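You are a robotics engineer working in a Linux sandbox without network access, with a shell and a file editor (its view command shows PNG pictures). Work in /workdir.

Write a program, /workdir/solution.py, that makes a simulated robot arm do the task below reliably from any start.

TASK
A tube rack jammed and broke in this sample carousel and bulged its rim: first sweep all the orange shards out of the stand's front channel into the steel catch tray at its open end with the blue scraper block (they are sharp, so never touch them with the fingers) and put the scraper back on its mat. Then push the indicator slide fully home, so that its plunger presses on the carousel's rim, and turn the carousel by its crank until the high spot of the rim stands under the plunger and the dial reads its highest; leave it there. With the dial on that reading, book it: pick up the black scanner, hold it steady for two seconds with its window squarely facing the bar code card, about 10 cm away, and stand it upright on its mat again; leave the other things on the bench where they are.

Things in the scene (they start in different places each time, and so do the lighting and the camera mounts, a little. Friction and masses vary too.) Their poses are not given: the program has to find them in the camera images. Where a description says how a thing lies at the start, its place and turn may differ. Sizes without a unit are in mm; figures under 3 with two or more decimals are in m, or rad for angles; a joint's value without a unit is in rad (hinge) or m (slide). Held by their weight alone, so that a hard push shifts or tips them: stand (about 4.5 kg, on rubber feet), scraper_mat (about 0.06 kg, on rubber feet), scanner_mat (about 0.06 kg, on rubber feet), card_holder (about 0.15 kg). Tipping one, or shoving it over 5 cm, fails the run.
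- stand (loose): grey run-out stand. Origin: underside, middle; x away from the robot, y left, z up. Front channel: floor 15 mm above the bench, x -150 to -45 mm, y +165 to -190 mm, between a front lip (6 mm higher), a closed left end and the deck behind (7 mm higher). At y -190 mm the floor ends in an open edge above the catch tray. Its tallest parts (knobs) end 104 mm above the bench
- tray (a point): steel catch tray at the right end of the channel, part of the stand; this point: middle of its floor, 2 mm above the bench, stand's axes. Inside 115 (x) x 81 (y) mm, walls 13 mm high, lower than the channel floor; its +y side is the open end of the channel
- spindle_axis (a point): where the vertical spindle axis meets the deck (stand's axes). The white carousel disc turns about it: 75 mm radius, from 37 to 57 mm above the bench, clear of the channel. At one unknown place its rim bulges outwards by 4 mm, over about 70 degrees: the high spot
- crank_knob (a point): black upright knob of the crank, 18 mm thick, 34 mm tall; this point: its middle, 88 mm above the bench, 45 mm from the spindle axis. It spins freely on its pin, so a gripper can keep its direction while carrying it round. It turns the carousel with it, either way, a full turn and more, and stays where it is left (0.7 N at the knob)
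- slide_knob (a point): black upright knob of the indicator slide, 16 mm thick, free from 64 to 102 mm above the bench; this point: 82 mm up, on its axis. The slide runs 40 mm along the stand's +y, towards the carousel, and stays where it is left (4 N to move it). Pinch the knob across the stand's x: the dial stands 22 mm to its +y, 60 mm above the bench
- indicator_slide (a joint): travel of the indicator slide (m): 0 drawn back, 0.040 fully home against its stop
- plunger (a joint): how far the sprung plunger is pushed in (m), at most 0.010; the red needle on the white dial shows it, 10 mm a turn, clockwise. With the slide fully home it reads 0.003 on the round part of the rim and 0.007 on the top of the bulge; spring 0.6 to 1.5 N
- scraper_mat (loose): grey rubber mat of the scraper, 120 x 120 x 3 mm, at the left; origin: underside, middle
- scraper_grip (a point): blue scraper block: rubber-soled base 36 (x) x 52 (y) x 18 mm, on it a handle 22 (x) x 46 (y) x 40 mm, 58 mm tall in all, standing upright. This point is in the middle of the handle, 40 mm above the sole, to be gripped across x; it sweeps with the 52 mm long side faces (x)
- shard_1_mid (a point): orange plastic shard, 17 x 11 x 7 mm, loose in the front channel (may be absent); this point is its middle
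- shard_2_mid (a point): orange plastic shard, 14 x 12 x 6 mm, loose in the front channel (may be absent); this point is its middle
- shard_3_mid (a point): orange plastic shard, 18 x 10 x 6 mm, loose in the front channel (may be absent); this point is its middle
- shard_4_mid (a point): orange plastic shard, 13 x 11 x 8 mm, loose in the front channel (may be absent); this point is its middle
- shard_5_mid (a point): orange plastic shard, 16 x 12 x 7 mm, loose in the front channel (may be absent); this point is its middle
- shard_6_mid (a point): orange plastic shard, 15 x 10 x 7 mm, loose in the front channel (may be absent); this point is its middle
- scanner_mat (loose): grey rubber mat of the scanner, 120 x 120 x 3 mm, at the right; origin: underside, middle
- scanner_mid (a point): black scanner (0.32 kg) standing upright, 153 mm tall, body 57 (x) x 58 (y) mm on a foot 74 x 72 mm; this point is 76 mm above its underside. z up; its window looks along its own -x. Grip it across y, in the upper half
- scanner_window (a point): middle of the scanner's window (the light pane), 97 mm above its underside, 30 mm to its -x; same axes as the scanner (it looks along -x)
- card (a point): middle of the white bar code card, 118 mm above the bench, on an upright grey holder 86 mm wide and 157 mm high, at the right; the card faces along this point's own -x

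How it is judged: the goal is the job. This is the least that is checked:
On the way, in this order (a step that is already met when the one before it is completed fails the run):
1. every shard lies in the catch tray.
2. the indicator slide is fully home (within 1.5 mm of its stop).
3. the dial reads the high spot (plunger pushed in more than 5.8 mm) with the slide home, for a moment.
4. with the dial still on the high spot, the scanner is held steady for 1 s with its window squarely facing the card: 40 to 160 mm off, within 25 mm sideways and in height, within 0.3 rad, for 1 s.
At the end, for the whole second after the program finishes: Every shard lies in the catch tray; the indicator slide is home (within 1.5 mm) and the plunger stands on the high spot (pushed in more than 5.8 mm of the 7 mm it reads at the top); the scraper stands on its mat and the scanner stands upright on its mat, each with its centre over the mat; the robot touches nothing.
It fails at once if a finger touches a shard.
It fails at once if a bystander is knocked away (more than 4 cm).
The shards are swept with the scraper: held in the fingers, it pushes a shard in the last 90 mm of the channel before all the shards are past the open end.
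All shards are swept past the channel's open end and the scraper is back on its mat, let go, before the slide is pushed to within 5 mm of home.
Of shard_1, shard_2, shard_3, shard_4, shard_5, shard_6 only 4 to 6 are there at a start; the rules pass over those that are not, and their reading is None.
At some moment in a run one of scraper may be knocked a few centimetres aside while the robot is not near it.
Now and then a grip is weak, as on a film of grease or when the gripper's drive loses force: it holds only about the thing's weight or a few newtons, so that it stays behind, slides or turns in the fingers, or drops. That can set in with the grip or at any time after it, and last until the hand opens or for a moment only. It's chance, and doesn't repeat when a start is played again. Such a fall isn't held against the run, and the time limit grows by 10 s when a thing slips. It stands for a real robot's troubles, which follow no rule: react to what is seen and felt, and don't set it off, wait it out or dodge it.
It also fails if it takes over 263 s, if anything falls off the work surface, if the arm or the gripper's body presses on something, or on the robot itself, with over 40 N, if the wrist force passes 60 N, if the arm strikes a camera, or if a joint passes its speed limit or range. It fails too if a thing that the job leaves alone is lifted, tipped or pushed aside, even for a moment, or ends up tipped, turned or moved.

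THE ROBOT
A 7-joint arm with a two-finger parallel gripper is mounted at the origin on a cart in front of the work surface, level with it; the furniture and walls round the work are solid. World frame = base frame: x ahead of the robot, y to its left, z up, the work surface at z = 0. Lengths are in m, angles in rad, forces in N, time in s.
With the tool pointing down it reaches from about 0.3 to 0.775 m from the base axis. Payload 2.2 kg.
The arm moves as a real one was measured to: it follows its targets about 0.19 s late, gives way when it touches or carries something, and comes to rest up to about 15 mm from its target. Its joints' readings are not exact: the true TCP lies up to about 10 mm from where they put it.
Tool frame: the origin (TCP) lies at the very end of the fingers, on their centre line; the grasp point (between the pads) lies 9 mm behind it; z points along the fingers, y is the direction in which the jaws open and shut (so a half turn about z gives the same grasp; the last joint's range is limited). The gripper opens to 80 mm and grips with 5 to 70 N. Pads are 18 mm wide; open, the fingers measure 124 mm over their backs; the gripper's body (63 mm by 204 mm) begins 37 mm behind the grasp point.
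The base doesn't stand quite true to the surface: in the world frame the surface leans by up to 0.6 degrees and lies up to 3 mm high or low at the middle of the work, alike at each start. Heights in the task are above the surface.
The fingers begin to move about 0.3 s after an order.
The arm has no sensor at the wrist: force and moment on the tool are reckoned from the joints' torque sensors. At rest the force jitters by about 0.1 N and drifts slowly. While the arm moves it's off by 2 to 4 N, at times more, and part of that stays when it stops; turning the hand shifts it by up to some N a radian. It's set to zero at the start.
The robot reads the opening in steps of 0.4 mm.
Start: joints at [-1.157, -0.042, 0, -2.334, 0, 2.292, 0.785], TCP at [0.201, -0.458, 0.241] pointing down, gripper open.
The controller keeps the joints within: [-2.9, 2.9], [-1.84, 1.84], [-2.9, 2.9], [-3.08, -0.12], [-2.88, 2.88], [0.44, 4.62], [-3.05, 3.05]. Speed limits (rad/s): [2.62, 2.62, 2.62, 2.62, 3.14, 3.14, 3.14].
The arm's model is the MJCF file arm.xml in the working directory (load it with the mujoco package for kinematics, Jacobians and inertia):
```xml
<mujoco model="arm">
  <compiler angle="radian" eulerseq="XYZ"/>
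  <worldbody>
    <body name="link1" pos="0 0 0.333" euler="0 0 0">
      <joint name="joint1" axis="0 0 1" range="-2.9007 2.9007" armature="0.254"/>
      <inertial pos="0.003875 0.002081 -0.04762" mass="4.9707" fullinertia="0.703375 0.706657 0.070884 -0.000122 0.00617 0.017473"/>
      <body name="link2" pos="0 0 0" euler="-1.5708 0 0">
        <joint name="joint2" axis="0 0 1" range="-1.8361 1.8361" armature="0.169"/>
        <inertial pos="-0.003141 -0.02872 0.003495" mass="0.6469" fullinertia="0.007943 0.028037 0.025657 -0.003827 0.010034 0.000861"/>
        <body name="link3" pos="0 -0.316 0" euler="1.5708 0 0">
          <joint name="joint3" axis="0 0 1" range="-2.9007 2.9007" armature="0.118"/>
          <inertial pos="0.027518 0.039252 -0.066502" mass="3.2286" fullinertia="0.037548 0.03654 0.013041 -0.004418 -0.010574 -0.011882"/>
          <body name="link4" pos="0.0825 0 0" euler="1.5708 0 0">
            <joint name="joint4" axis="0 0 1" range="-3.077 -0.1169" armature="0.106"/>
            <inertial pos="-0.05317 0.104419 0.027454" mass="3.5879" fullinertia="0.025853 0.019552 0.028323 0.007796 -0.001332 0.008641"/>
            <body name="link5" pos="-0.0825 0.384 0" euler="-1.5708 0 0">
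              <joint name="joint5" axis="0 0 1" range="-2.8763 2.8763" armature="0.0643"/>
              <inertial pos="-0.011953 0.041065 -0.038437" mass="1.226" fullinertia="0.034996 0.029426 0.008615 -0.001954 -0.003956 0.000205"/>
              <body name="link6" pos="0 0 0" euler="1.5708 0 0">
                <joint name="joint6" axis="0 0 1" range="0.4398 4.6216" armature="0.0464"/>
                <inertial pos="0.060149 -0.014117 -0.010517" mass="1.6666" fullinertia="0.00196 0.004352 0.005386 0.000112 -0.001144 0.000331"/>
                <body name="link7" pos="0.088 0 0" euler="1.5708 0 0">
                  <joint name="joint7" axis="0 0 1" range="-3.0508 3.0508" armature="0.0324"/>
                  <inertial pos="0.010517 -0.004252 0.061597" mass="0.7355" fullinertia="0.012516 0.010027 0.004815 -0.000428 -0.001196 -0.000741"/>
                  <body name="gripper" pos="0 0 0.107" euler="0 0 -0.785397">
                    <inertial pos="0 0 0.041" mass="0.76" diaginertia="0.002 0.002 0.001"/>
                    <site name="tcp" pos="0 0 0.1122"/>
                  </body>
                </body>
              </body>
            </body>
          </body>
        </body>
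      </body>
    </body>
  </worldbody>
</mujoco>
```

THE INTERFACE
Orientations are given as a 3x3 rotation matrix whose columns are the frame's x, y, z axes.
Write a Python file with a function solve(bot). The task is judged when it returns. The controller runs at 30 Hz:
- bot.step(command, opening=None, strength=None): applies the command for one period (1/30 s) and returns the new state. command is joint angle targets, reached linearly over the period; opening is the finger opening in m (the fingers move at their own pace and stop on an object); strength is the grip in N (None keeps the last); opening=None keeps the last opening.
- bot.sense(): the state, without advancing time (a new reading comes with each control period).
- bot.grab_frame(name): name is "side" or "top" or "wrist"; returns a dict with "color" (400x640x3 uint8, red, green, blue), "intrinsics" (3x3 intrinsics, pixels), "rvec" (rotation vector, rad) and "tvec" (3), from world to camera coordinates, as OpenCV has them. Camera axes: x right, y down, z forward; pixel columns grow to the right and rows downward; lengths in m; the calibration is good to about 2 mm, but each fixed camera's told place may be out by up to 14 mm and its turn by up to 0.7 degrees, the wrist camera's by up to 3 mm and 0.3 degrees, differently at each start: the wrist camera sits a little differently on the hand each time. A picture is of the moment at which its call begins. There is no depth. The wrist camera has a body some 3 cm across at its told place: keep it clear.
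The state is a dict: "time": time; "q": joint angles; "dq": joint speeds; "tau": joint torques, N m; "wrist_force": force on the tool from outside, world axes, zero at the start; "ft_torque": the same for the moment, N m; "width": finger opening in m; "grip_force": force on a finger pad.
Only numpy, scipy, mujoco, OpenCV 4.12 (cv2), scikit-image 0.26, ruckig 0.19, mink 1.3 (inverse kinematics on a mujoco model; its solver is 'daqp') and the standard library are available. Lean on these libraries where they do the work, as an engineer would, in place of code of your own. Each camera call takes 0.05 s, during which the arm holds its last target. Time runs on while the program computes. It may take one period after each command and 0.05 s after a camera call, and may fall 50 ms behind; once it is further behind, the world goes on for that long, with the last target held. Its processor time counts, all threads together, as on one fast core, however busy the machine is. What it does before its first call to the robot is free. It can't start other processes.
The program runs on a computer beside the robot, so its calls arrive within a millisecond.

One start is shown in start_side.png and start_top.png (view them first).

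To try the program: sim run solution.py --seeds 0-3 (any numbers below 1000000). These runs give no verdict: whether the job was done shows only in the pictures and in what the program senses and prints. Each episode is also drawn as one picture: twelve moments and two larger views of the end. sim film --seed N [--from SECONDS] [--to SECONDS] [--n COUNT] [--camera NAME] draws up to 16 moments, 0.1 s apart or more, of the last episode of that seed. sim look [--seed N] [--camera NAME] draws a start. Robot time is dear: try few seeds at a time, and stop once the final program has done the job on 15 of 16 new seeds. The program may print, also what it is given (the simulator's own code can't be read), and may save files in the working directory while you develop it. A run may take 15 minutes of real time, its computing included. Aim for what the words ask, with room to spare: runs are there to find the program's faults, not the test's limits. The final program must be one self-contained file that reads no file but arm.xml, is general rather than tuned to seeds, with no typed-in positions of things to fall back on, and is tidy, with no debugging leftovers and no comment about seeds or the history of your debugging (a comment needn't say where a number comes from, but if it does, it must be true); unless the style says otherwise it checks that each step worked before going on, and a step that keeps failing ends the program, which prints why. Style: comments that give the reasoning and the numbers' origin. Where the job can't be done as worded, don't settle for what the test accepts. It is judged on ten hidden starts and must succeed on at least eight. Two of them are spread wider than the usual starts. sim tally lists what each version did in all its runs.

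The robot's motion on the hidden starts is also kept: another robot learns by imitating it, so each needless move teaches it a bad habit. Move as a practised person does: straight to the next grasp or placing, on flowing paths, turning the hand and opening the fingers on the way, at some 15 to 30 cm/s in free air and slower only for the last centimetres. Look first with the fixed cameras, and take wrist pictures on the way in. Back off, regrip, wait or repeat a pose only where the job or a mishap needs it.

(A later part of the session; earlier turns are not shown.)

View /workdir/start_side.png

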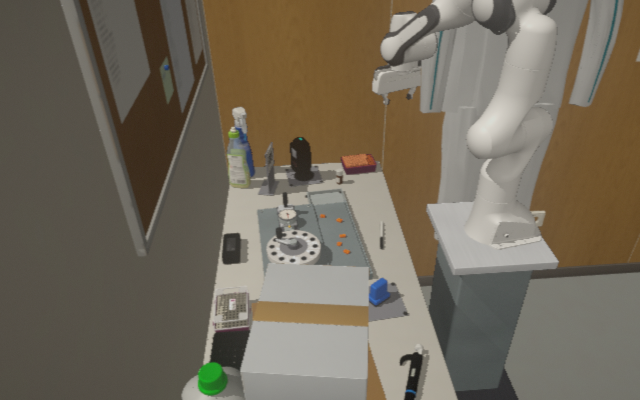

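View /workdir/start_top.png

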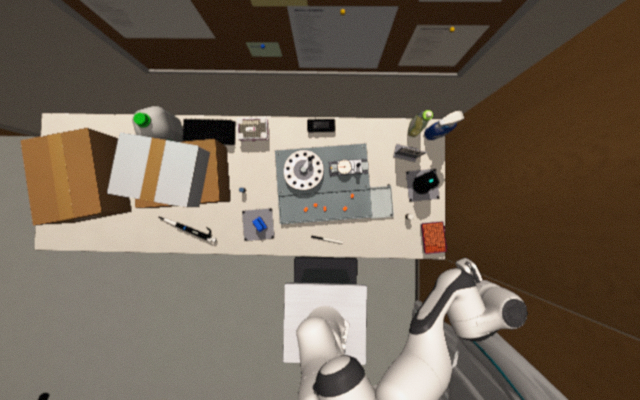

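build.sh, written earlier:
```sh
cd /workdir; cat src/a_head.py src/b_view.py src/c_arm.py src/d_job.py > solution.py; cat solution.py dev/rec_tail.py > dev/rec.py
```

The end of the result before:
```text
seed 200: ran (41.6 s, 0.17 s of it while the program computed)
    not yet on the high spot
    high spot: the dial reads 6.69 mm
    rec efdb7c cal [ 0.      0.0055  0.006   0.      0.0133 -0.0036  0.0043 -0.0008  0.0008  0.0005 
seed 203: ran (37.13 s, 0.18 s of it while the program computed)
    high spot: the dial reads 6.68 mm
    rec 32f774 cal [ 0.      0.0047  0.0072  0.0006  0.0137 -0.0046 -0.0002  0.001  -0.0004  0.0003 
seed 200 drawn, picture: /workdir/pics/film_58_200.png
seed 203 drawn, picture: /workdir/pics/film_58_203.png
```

```bash
cd /workdir && cat > dev/t_tmp.py <<'E'
from load import *
import glob,warnings;warnings.simplefilter('ignore')
I=[];DS={}
for h in 'efdb7c 32f774 391661 c08593 35a7fd 78e5c3 39e9db 799514 a198ca 83e327'.split():
    R,V=load(h);c=Calibration(np.zeros(3),0)
    G=[l for l in R['log'] if abs(l['grip_force']-30)<.5 and abs(l['width']-.018)<.002];t0=G[0]['time']
    W=[v for v in V if v.t<t0-.5 and v.width>.045 and v.t>2.2];T=[trace_rim(v) for v in W];b=find_bulge(T)
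    ang=lambda l:(setattr(c,'state',l['cal']),np.arctan2(*(c.hand(l['q'])[:2]-SPINDLE)[::-1]))[1]
    G1=[l for l in G if l['time']<t0+4]
    d=[(round(v.t,1),round(x[1]*1e3,2)) for v in V if t0<v.t<t0+6 and (x:=read_dial(v,.04)) is not None]
    print(h,'bulge',np.degrees(b).round(),'crank',np.degrees([ang(G1[0]),ang(G1[-1])]).round(1),d[:2])
    im=np.full((190,1500,3),255,np.uint8)
    for k,(v,t) in enumerate(zip([v for v,t in zip(W,T) if len(t)],[t for t in T if len(t)])):
        for a,r in t: cv2.circle(im,(int(np.degrees(a)*4),int(180-(r-.0715)*18000)),2,COL[k%7],-1)
        cv2.putText(im,'%.1f'%v.t,(1440,14+k*14),0,.4,COL[k%7])
    A=np.radians(np.arange(360));r=DISC_RADIUS-.0007+BULGE*(1-(wrap(A-b)/BULGE_HALF_ARC)**2).clip(0);cv2.polylines(im,[np.c_[np.arange(360)*4,180-(r-.0715)*18000].astype(np.int32)],False,(120,120,120));cv2.putText(im,h,(5,14),0,.5,(0,0,0));im[-1]=0;I.append(im)
save('a',np.vstack(I[:8]))
E
python dev/t_tmp.py | sed 's/np.float64//g'
```

View /workdir/pics/a.png

```text
efdb7c bulge 104.0 crank [  7.3 173.1] [(31.9, (6.69)), (32.2, (6.64))]
32f774 bulge 132.0 crank [-16.2 121.8] [(27.5, (6.69)), (27.8, (6.71))]
391661 bulge 143.0 crank [ 37.9 164.7] [(28.0, (6.69)), (28.3, (6.69))]
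c08593 bulge 66.0 crank [   4.  -152.1] [(28.9, (6.65)), (29.2, (6.65))]
35a7fd bulge 132.0 crank [-33. 106.] [(38.0, (6.69)), (38.3, (6.68))]
78e5c3 bulge 126.0 crank [-26.4 115.5] [(26.6, (6.65)), (27.0, (6.63))]
39e9db bulge 55.0 crank [  28.6 -116. ] [(26.7, (6.7)), (27.0, (6.69))]
799514 bulge 173.0 crank [ 16.9 114.3] [(25.4, (6.69))]
a198ca bulge 100.0 crank [  29.1 -161.9] [(26.7, (6.69)), (27.0, (6.69))]
83e327 bulge 33.0 crank [   0.3 -122.5] [(24.1, (6.7)), (24.5, (6.69))]
```

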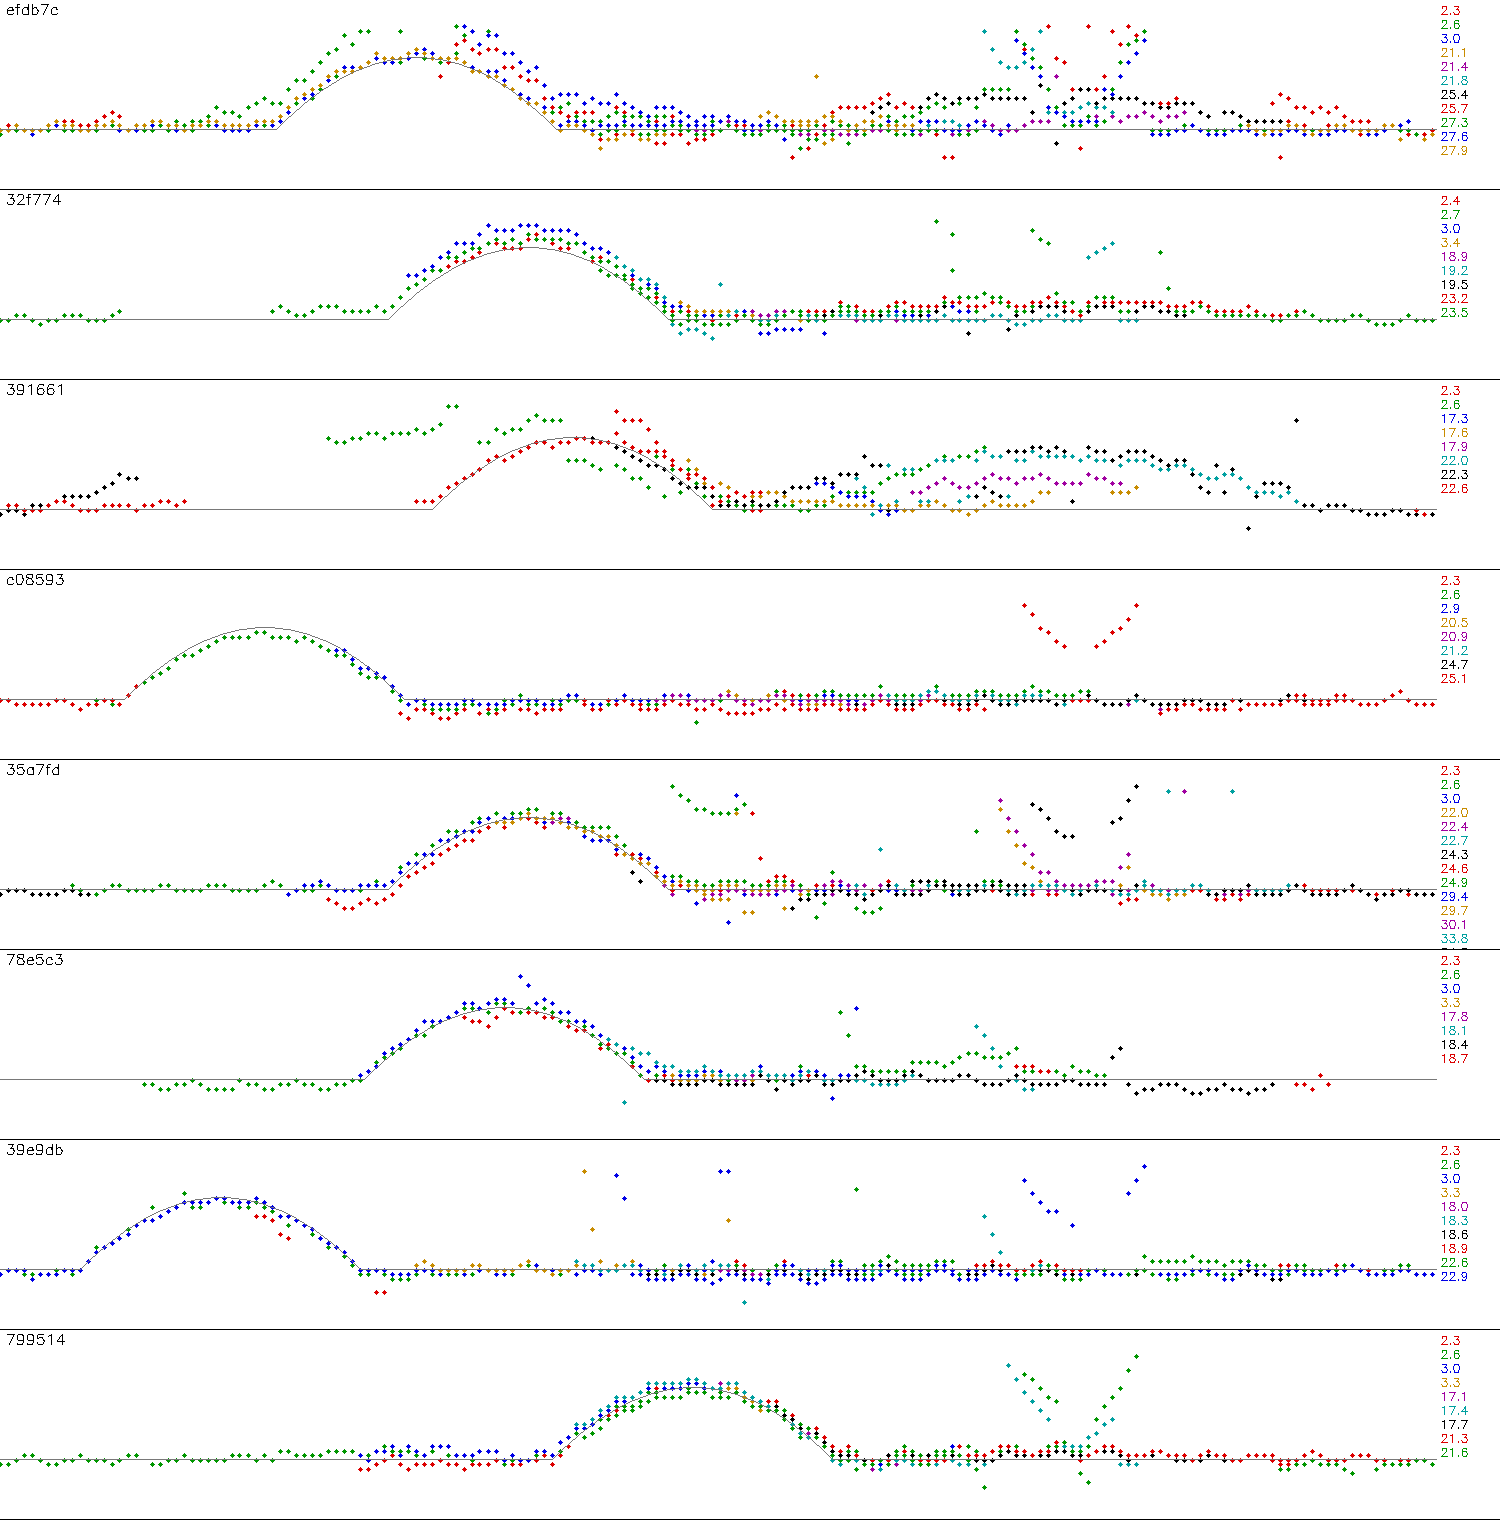

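```bash
cd /workdir && cat > dev/t_tmp2.py <<'E'
from load import *
import glob,warnings;warnings.simplefilter('ignore')
from scipy.ndimage import gaussian_filter1d
def tr(view,mode,k):
    if mode=='old': return trace_rim(view)
    angles=np.radians(np.arange(0,360,2));outward=heading(angles)
    smear=np.abs(outward@view.smear)
    if mode in('sub','skip'):
        t=trace_rim(view);s=np.abs(heading(t[:,0])@view.smear)
        if mode=='sub': t[:,1]-=np.maximum(s-k,0);return t
        return t[s<k]
    radii=np.arange(0.068,0.0845,0.00025);points=at_height(SPINDLE+outward[:,None]*radii[:,None],DISC_Z)
    level=view.sample(view.grey.astype(np.float32),points)
    fall=-gaussian_filter1d(level,max(np.linalg.norm(view.smear)*k,.0005)/.00025,order=1,mode='nearest')[:,14:-14];e=np.argmax(fall,1)
    t=trace_rim(view);side = 0.020 * (outward @ (view.origin[:2] - SPINDLE) - DISC_RADIUS) / (view.origin[2] - 0.037)
    good=in_clear_sight(view.project(points[:,8:-8]),4).all(1)&(side<.0015)&(e>0)&(e<fall.shape[1]-1)&(level[:,8:-8].max(1)>1.08*level[:,8:-8].min(1))
    return np.c_[angles,radii[e+14]][good]
D={}
for h,b in zip('efdb7c 32f774 391661 c08593 35a7fd 78e5c3 39e9db 799514 a198ca 83e327'.split(),(104,132,143,66,132,126,55,173,100,33)):
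    R,V=load(h);c=Calibration(np.zeros(3),0);c.state=np.r_[R['log'][-1]['cal'],0][:21]
    t0=[l for l in R['log'] if abs(l['grip_force']-30)<.5 and abs(l['width']-.018)<.002][0]['time']
    if h=='efdb7c': t0=26.7
    S=[s for n,s,f in R['pics'] if n=='wrist'];F=[f for n,s,f in R['pics'] if n=='wrist'];W=[]
    for v,s,f in zip(V,S,F):
        if v.t<t0-.5 and v.width>.045 and v.t>2.2:
            a=c.state.copy();a[20]=0;told=View.as_told(f);v.smear=(c.camera(told,s,a)[1]-c.camera(told,s,c.state)[1])[:2];W.append(v)
    D[h]=(W,np.radians(b));print(h,c.state[20].round(4),end=' ')
print()
for mode,k in (('old',0),('sub',0),('sub',.0005),('skip',.0015),('skip',.001),('lin',.3),('lin',.6)):
    out=[]
    for h,(W,b) in D.items():
        T=[tr(v,mode,k) for v in W];r=np.vstack(T);e=r[:,1]-(DISC_RADIUS-.0007+BULGE*(1-(wrap(r[:,0]-b)/BULGE_HALF_ARC)**2).clip(0));f=find_bulge(T)
        out.append('%s %+.1f/%.1f'%('None' if f is None else '%+d'%round(np.degrees(f-b)),np.median(e)*1e3,np.percentile(np.abs(e-np.median(e)),85)*1e3))
    print(mode,k,' | '.join(out))
E
python dev/t_tmp2.py
```

```text
efdb7c 0.0082 32f774 0.0049 391661 0.0114 c08593 0.0002 35a7fd 0.0001 78e5c3 0.0 39e9db 0.0003 799514 0.0043 a198ca 0.004 83e327 0.0001 
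old 0 -11 +0.7/1.3 | +0 +0.5/0.6 | +0 +0.7/2.0 | +0 -0.0/0.5 | +0 -0.0/0.5 | +0 +0.2/0.7 | +0 -0.0/0.5 | +0 +0.2/0.5 | +0 -0.0/0.5 | +0 -0.0/0.5
sub 0 +1 -0.6/0.7 | +2 -0.3/0.5 | -1 -0.4/1.0 | +0 -0.1/0.5 | +0 -0.1/0.5 | +0 +0.2/0.7 | +0 -0.1/0.5 | +2 -0.6/0.7 | +10 -0.6/0.7 | +0 -0.1/0.5
sub 0.0005 +1 -0.1/0.7 | +2 +0.1/0.5 | +1 +0.0/0.9 | +0 -0.0/0.5 | +0 -0.0/0.5 | +0 +0.2/0.7 | +0 -0.0/0.5 | +1 -0.2/0.5 | +1 -0.2/0.6 | +0 -0.0/0.5
skip 0.0015 +175 +0.2/0.8 | +0 +0.5/0.6 | +1 +0.2/0.6 | +0 -0.0/0.5 | +0 -0.0/0.5 | +0 +0.2/0.7 | +0 -0.0/0.5 | +0 +0.2/0.5 | +0 -0.0/0.5 | +0 -0.0/0.5
skip 0.001 None -0.0/0.5 | +3 +0.2/0.5 | +1 +0.2/0.5 | +0 -0.0/0.5 | +0 -0.0/0.5 | +0 +0.2/0.7 | +0 -0.0/0.5 | +1 +0.0/0.4 | +3 -0.0/0.5 | +0 -0.0/0.5
lin 0.3 +8 +0.5/1.3 | +0 +0.2/0.8 | -2 +0.2/1.6 | +0 -0.2/0.4 | +0 -0.0/0.5 | +0 +0.0/0.6 | -1 -0.1/0.4 | +1 -0.0/0.5 | +1 -0.0/0.5 | +0 -0.0/0.5
lin 0.6 +0 +0.2/0.8 | +0 +0.2/0.5 | -3 +0.2/1.0 | +0 -0.2/0.4 | +0 -0.0/0.5 | +0 +0.0/0.6 | -1 -0.1/0.4 | +1 -0.0/0.5 | +1 -0.0/0.5 | +0 -0.0/0.5
```

```bash
cd /workdir && (cd dev && python - <<'E'
from ed import *
sub('b_view.py',('''        self.from_wrist = origin[2] < 1.0       # the top camera hangs 1.4 m up
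''','''        self.from_wrist = origin[2] < 1.0       # the top camera hangs 1.4 m up
        self.smear = np.zeros(2)                # the camera's travel (x, y) in half the exposure
'''),
('''    return np.c_[angles, radii[edge + 3]][good]''','''    # Contrast peaks at the dark, outer end of a blurred edge; the first 0.5 mm don't show (measured).
    blur = np.maximum(np.abs(outward @ view.smear) - 0.0005, 0)
    return np.c_[angles, radii[edge + 3] - blur][good]'''))
sub('c_arm.py',('''        predict(self.state)
        return view
''','''        predict(self.state)
        at_shutter = np.where(np.arange(len(self.state)) == self.AGE, 0, self.state)
        view.smear = (self.camera(told, sensed, at_shutter)[1] - view.origin)[:2]
        return view
'''))
sub('c_arm.py',('at_shutter = ','exposure_end = '),('sensed, at_shutter)','sensed, exposure_end)'))
E
) && sh dev/build.sh && awk 'length>110{print FNR": "$0}' solution.py; md5sum solution.py; sim run solution.py --seeds 204-207
```

```text
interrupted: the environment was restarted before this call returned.
```

Call bash:
```json
{"restart": true}
```

```bash
cd /workdir; grep -n "smear\|exposure_end" solution.py src/*.py; md5sum solution.py; python -c "import ast;ast.parse(open('solution.py').read());print('parses')"; ls -t pics | head -5; timeout 30 sim tally | tail -9
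```

```text
solution.py:112:        self.smear = np.zeros(2)                # the camera's travel (x, y) in half the exposure
solution.py:464:    blur = np.maximum(np.abs(outward @ view.smear) - 0.0005, 0)
solution.py:589:        exposure_end = np.where(np.arange(len(self.state)) == self.AGE, 0, self.state)
solution.py:590:        view.smear = (self.camera(told, sensed, exposure_end)[1] - view.origin)[:2]
src/b_view.py:10:        self.smear = np.zeros(2)                # the camera's travel (x, y) in half the exposure
src/b_view.py:362:    blur = np.maximum(np.abs(outward @ view.smear) - 0.0005, 0)
src/c_arm.py:78:        exposure_end = np.where(np.arange(len(self.state)) == self.AGE, 0, self.state)
src/c_arm.py:79:        view.smear = (self.camera(told, sensed, exposure_end)[1] - view.origin)[:2]
186fc5591287cbef9f7be1e44b092cca  solution.py
parses
a.png
film_58_203.png
film_58_200.png
part_8_200.png
film_56_203.png
version 13, dev/recf.py: 2 runs, on seeds 6-7; peak wrist force 32 N, highest fall 15 mm, largest shift of a thing to be left alone 0 mm
version 14, dev/recf.py: 2 runs, on seeds 6-7; peak wrist force 18 N, highest fall 20 mm, largest shift of a thing to be left alone 0 mm
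version 15, solution.py: 4 runs, on seeds 100-103; peak wrist force 26 N, highest fall 4 mm, largest shift of a thing to be left alone 0 mm
version 16, dev/rec.py: 2 runs, on seeds 100,103; peak wrist force 25 N, highest fall 3 mm, largest shift of a thing to be left alone 0 mm
version 17, dev/rec.py: 2 runs, on seeds 100,103; peak wrist force 14 N, highest fall 2 mm, largest shift of a thing to be left alone 3 mm
version 18, dev/rec.py: 3 runs, on seeds 103-105; peak wrist force 10 N, highest fall 3 mm, largest shift of a thing to be left alone 3 mm
version 19, solution.py: 4 runs, on seeds 200-203; peak wrist force 9 N, highest fall 4 mm, largest shift of a thing to be left alone 0 mm
version 20, dev/rec.py: 2 runs, on seeds 200,203; peak wrist force 9 N, highest fall 3 mm, largest shift of a thing to be left alone 0 mm
version 21, solution.py as it stands: 4 runs, on seeds 204-207; peak wrist force 9 N, highest fall 4 mm, largest shift of a thing to be left alone 0 mm
```

```bash
cd /workdir && grep -l "seed 204" /tmp/bash_jobs.*/*/stdout 2>/dev/null | head -1 | xargs -r cat; ls pics | grep "_20[4-7]"; timeout 280 sim run solution.py --seeds 208-211
```

```text
seed 208: ran (31.86 s, 0.11 s of it while the program computed)
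  peaks (forces smoothed over 0.04 s; joint_speed as a share of its limit): {'wrist_N': 8.49, 'joint_speed': 0.5}
  printed:
    channel swept
    slide home: the dial reads 2.76 mm
    high spot: the dial reads 6.69 mm
    reading booked
    job done
seed 209: ran (36.28 s, 0.12 s of it while the program computed)
  peaks (forces smoothed over 0.04 s; joint_speed as a share of its limit): {'wrist_N': 9.4, 'joint_speed': 0.53}
  printed:
    channel swept
    slide home: the dial reads 2.75 mm
    high spot: the dial reads 6.67 mm
    reading booked
    job done
```

```bash
cd /workdir && for s in 208 209 204 205 206 207; do timeout 25 sim film --seed $s --from 30 --n 4 --camera top 2>&1 | tail -1; done; timeout 15 sim tally | tail -2; ls -t pics | head -8; grep -n -i "seed\|debug\|todo\|DBG" solution.py; awk 'length>110{print FNR}' solution.py; md5sum solution.py
```

```text
picture: /workdir/pics/part_9_208.png
picture: /workdir/pics/part_10_209.png
picture: /workdir/pics/part_11_204.png
picture: /workdir/pics/part_12_205.png
picture: /workdir/pics/part_13_206.png
picture: /workdir/pics/part_14_207.png
version 20, dev/rec.py: 2 runs, on seeds 200,203; peak wrist force 9 N, highest fall 3 mm, largest shift of a thing to be left alone 0 mm
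version 21, solution.py as it stands: 8 runs, on seeds 204-211; peak wrist force 9 N, highest fall 4 mm, largest shift of a thing to be left alone 0 mm
part_14_207.png
part_13_206.png
part_12_205.png
part_11_204.png
part_10_209.png
part_9_208.png
a.png
film_58_203.png
186fc5591287cbef9f7be1e44b092cca  solution.py
```

```bash
cd /workdir && for s in 204 205 206 207 208 209 210 211; do for c in top wrist; do p=$(timeout 12 sim film --seed $s --from 29 --n 2 --camera $c 2>&1 | tail -1 | sed 's/picture: //'); echo "$s $c $p"; done; done > /tmp/l.txt; cat /tmp/l.txt; python - <<'E'
import cv2,numpy as np,os
rows={}
for l in open('/tmp/l.txt'):
    s,c,p=l.strip().split(' ',2)
    if os.path.exists(p):
        im=cv2.imread(p);print(s,c,im.shape);h=im.shape[0];w=h*4//3;im=cv2.resize(im[:,w:2*w],(480,360));cv2.putText(im,s,(400,25),0,.8,(0,0,255),2);rows.setdefault(s,[]).append(im)
I=[x for r in rows.values() for x in r]
while len(I)%4: I.append(I[0]*0)
cv2.imwrite('pics/a.png',np.vstack([np.hstack(I[i:i+4]) for i in range(0,len(I),4)]))
E
```

View /workdir/pics/a.png

```text
204 top /workdir/pics/part_15_204.png
204 wrist /workdir/pics/part_16_204.png
205 top /workdir/pics/part_17_205.png
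205 wrist /workdir/pics/part_18_205.png
206 top /workdir/pics/part_19_206.png
206 wrist /workdir/pics/part_20_206.png
207 top /workdir/pics/part_21_207.png
207 wrist /workdir/pics/part_22_207.png
208 top /workdir/pics/part_23_208.png
208 wrist /workdir/pics/part_24_208.png
209 top /workdir/pics/part_25_209.png
209 wrist /workdir/pics/part_26_209.png
210 top /workdir/pics/part_27_210.png
210 wrist /workdir/pics/part_28_210.png
211 top /workdir/pics/part_29_211.png
211 wrist /workdir/pics/part_30_211.png
204 top (450, 1200, 3)
204 wrist (450, 1200, 3)
205 top (450, 1200, 3)
205 wrist (450, 1200, 3)
206 top (450, 1200, 3)
206 wrist (450, 1200, 3)
207 top (450, 1200, 3)
207 wrist (450, 1200, 3)
208 top (450, 1200, 3)
208 wrist (450, 1200, 3)
209 top (450, 1200, 3)
209 wrist (450, 1200, 3)
210 top (450, 1200, 3)
210 wrist (450, 1200, 3)
211 top (450, 1200, 3)
211 wrist (450, 1200, 3)
```

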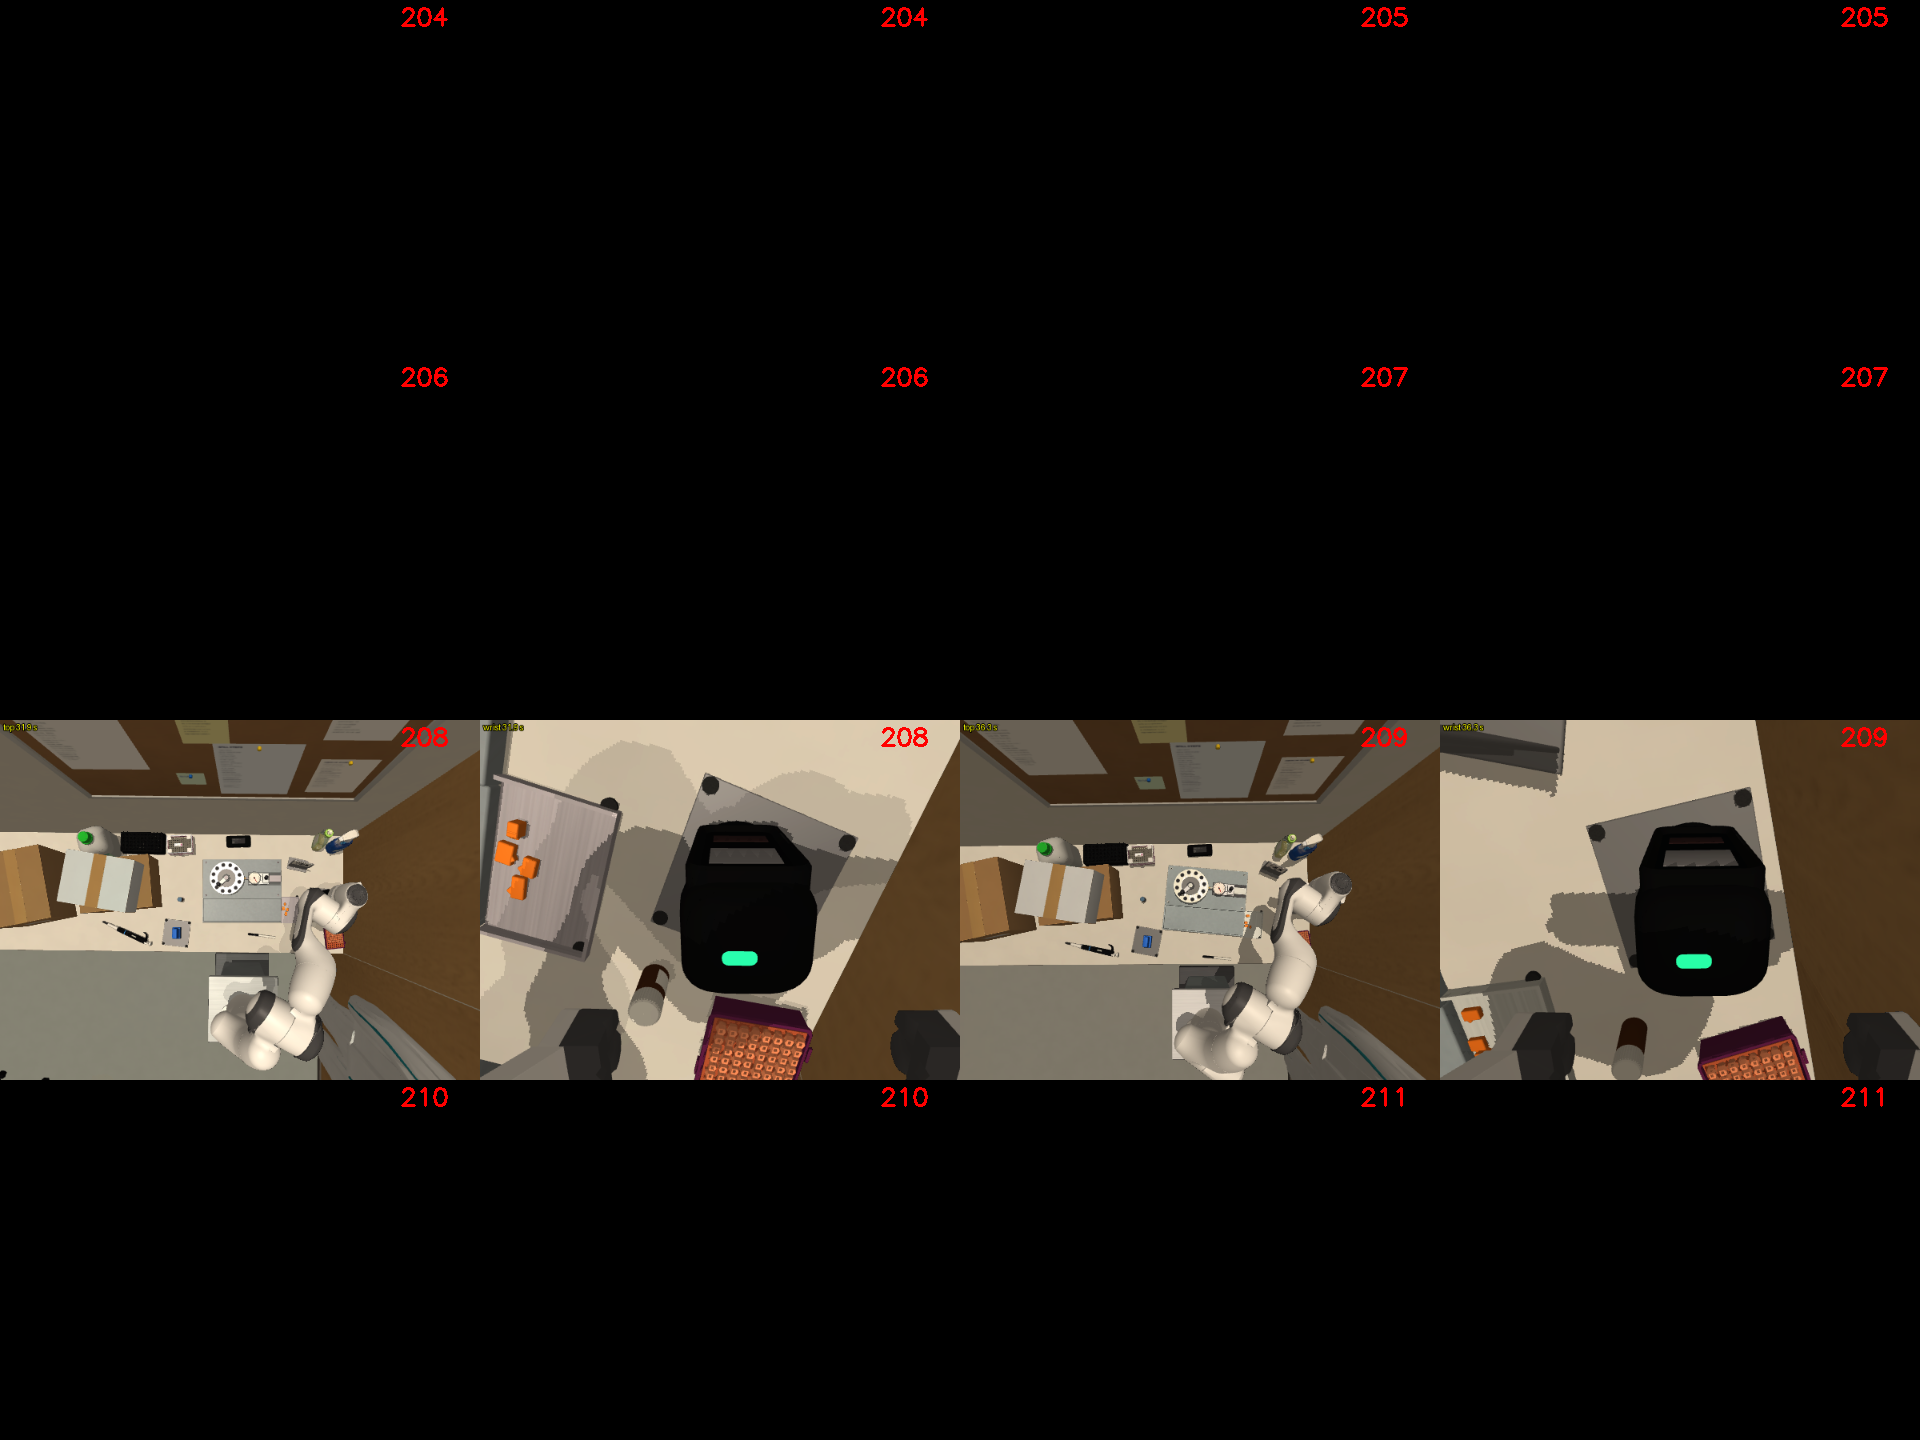

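```bash
cd /workdir && python - <<'E'
import cv2,numpy as np
I=[]
for l in open('/tmp/l.txt'):
    s,c,p=l.strip().split(' ',2)
    if s not in('208','209'):
        im=cv2.imread(p)[:,:600].copy();cv2.putText(im,s,(520,25),0,.8,(0,0,255),2);I.append(im)
cv2.imwrite('pics/a.png',np.vstack([np.hstack(I[i:i+4]) for i in range(0,len(I),4)]))
E
```

View /workdir/pics/a.png

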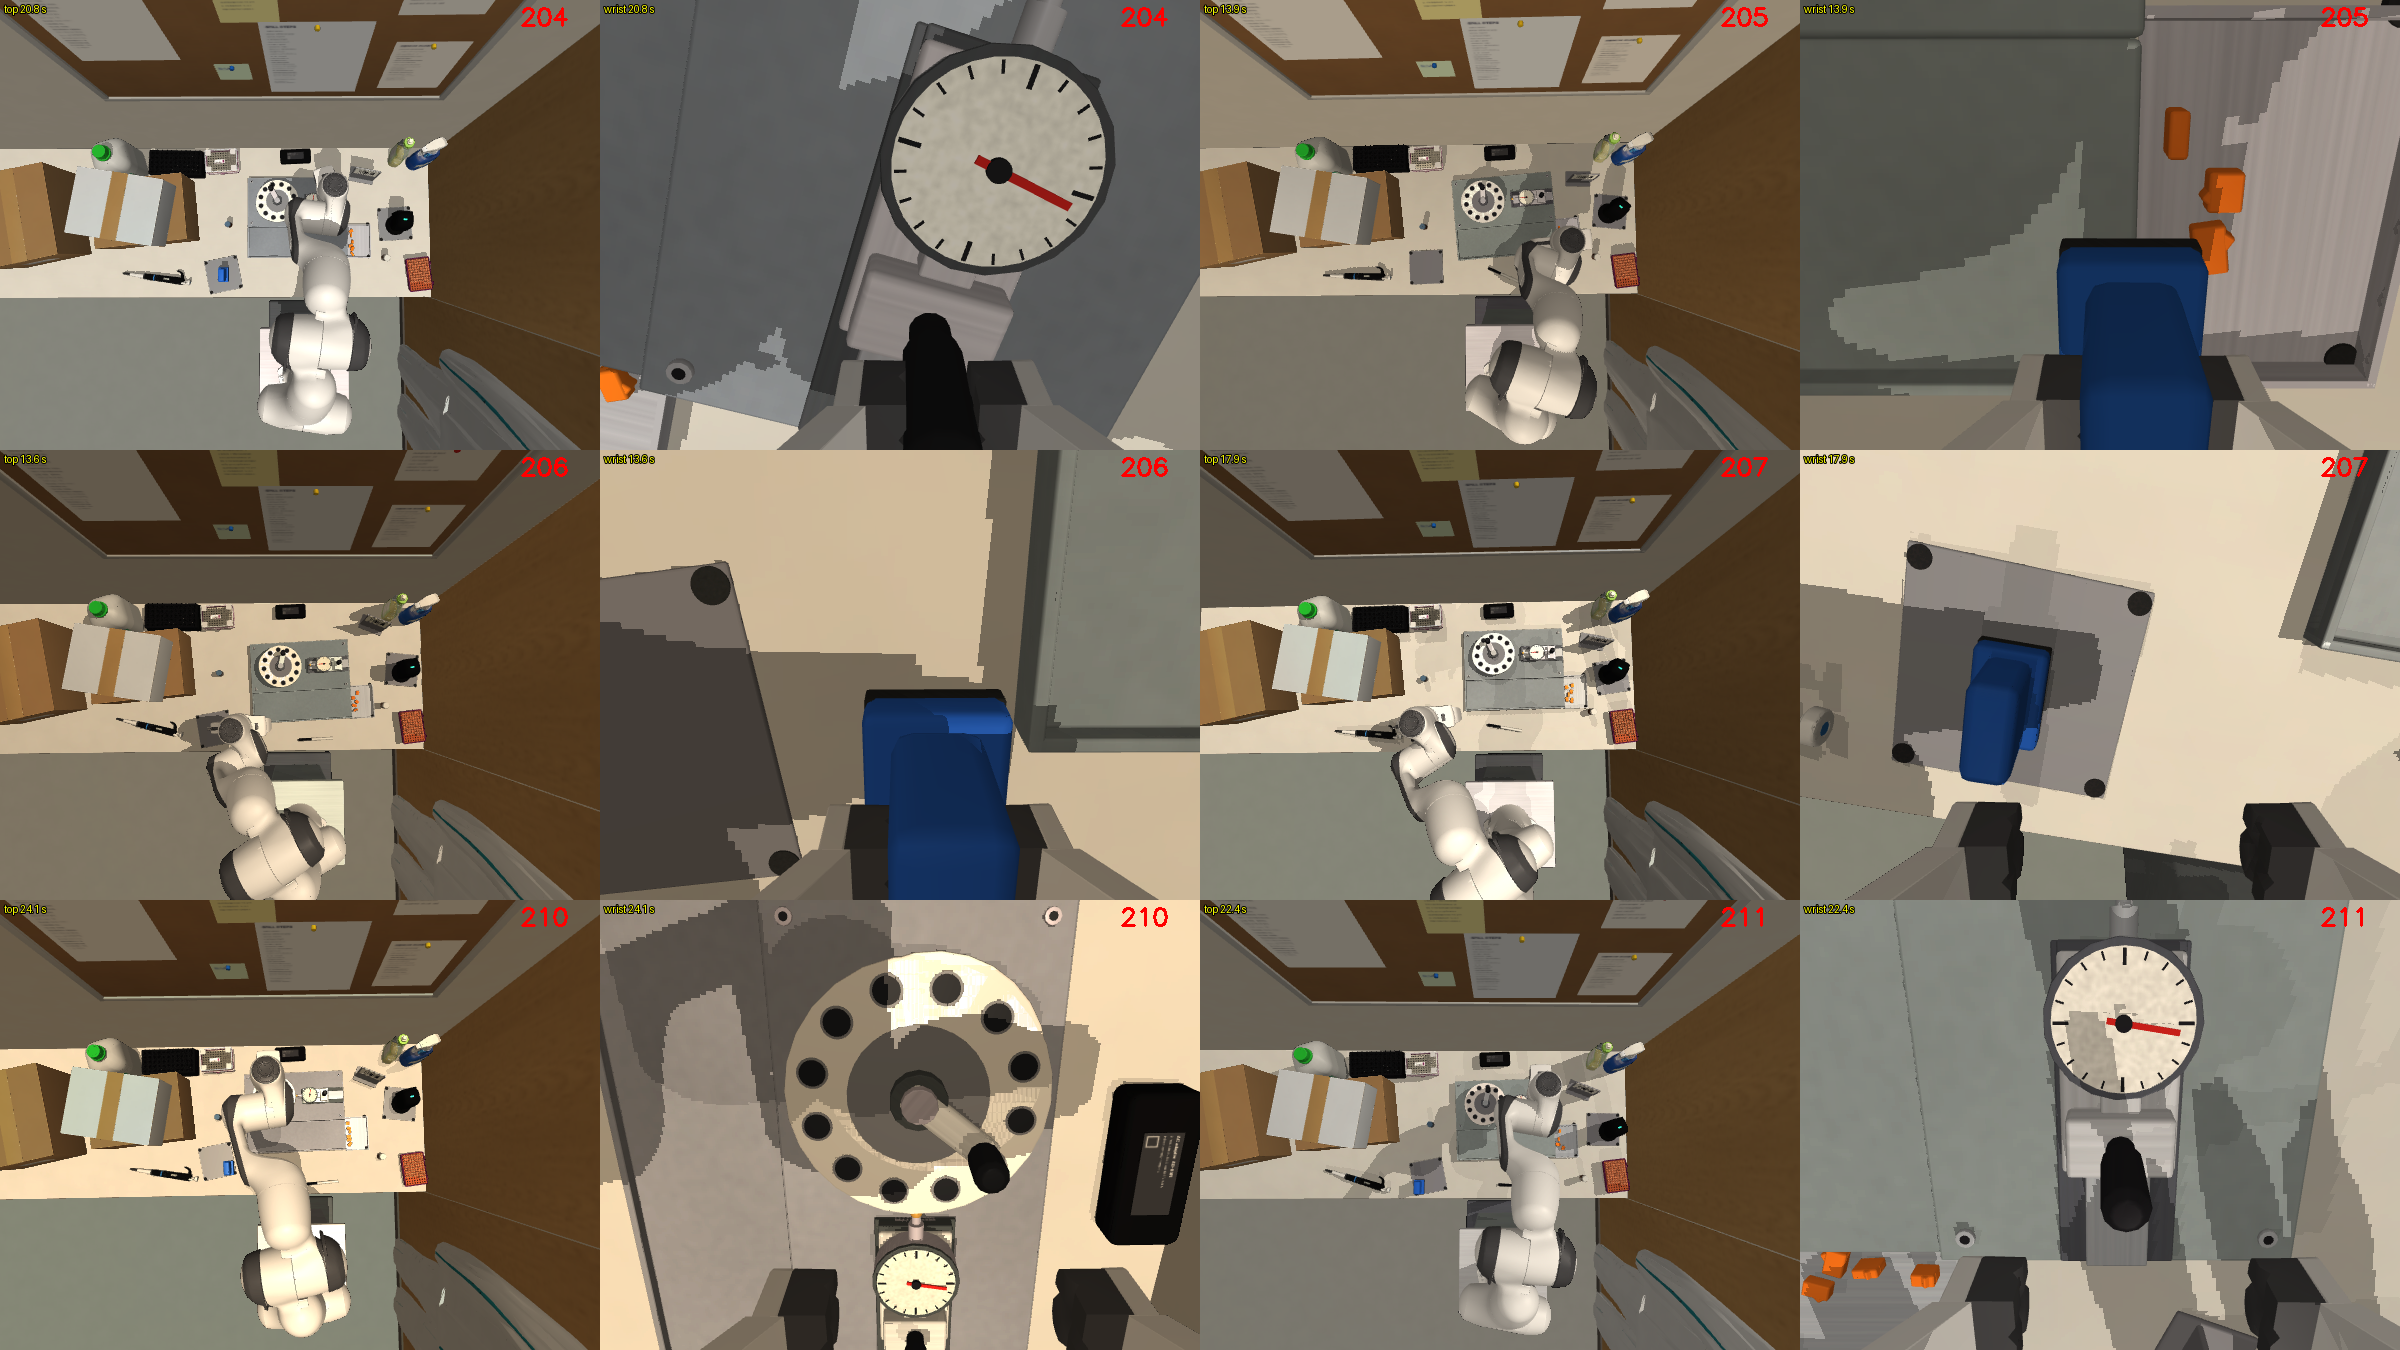

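```bash
cd /workdir; timeout 240 sim run solution.py --seeds 210
```

```text
seed 210: ran (39.04 s, 0.07 s of it while the program computed)
  peaks (forces smoothed over 0.04 s; joint_speed as a share of its limit): {'wrist_N': 8.09, 'joint_speed': 0.5}
  printed:
    channel swept
    slide home: the dial reads 2.75 mm
    not yet on the high spot
    high spot: the dial reads 6.68 mm
    reading booked
    job done
seed 210 drawn, picture: /workdir/pics/film_67_210.png
1 run
```

View /workdir/pics/film_67_210.png

```bash
cd /workdir && md5sum solution.py; timeout 15 sim tally | tail -1
```

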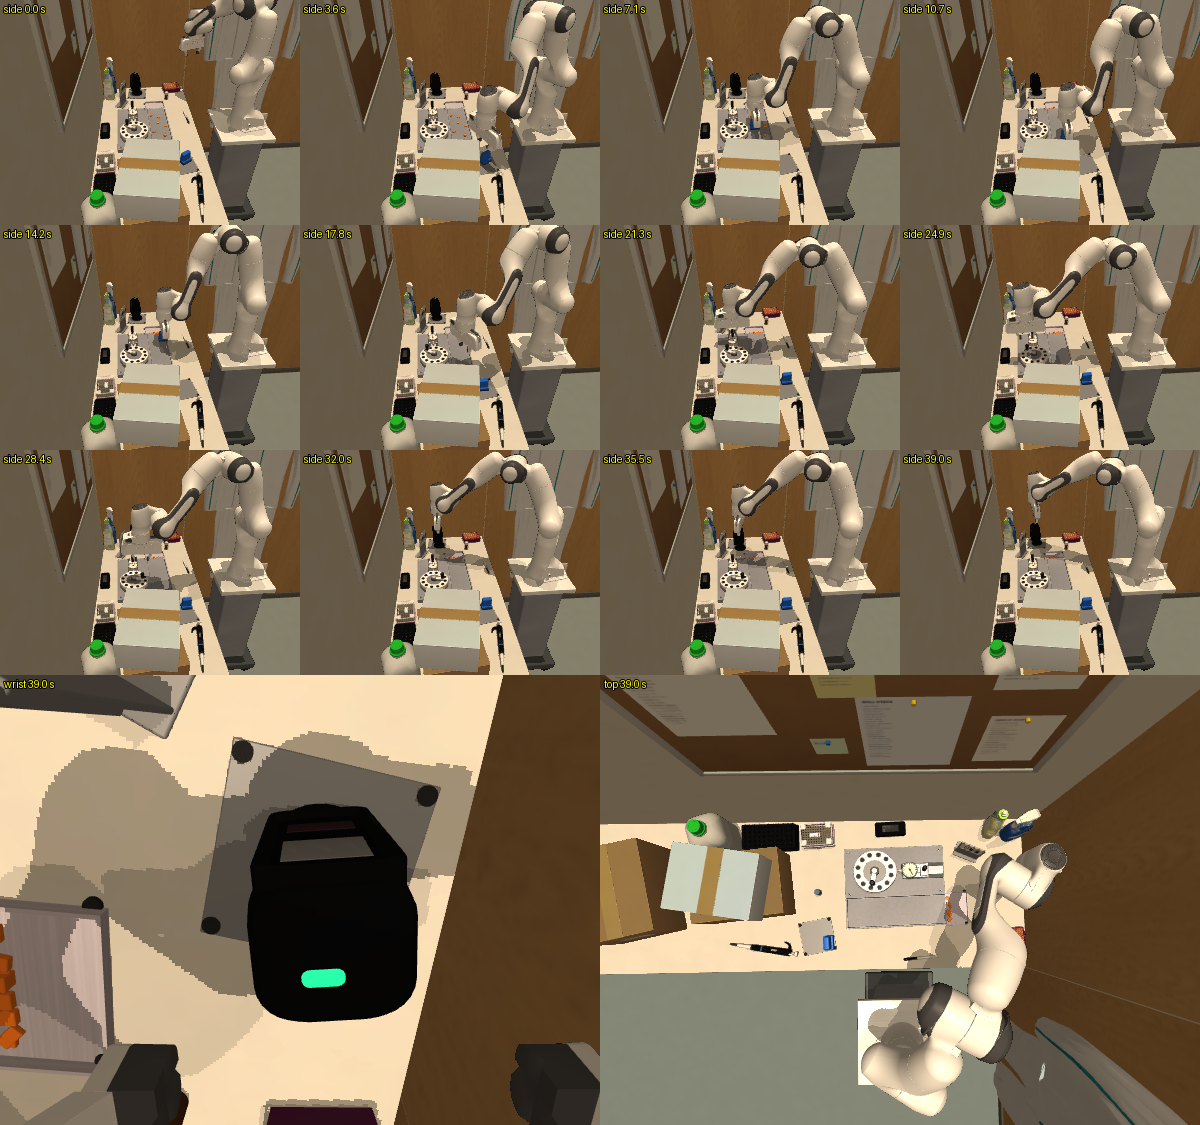

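```text
186fc5591287cbef9f7be1e44b092cca  solution.py
version 21, solution.py as it stands: 9 runs, on seeds 204-211; peak wrist force 9 N, highest fall 4 mm, largest shift of a thing to be left alone 0 mm
```

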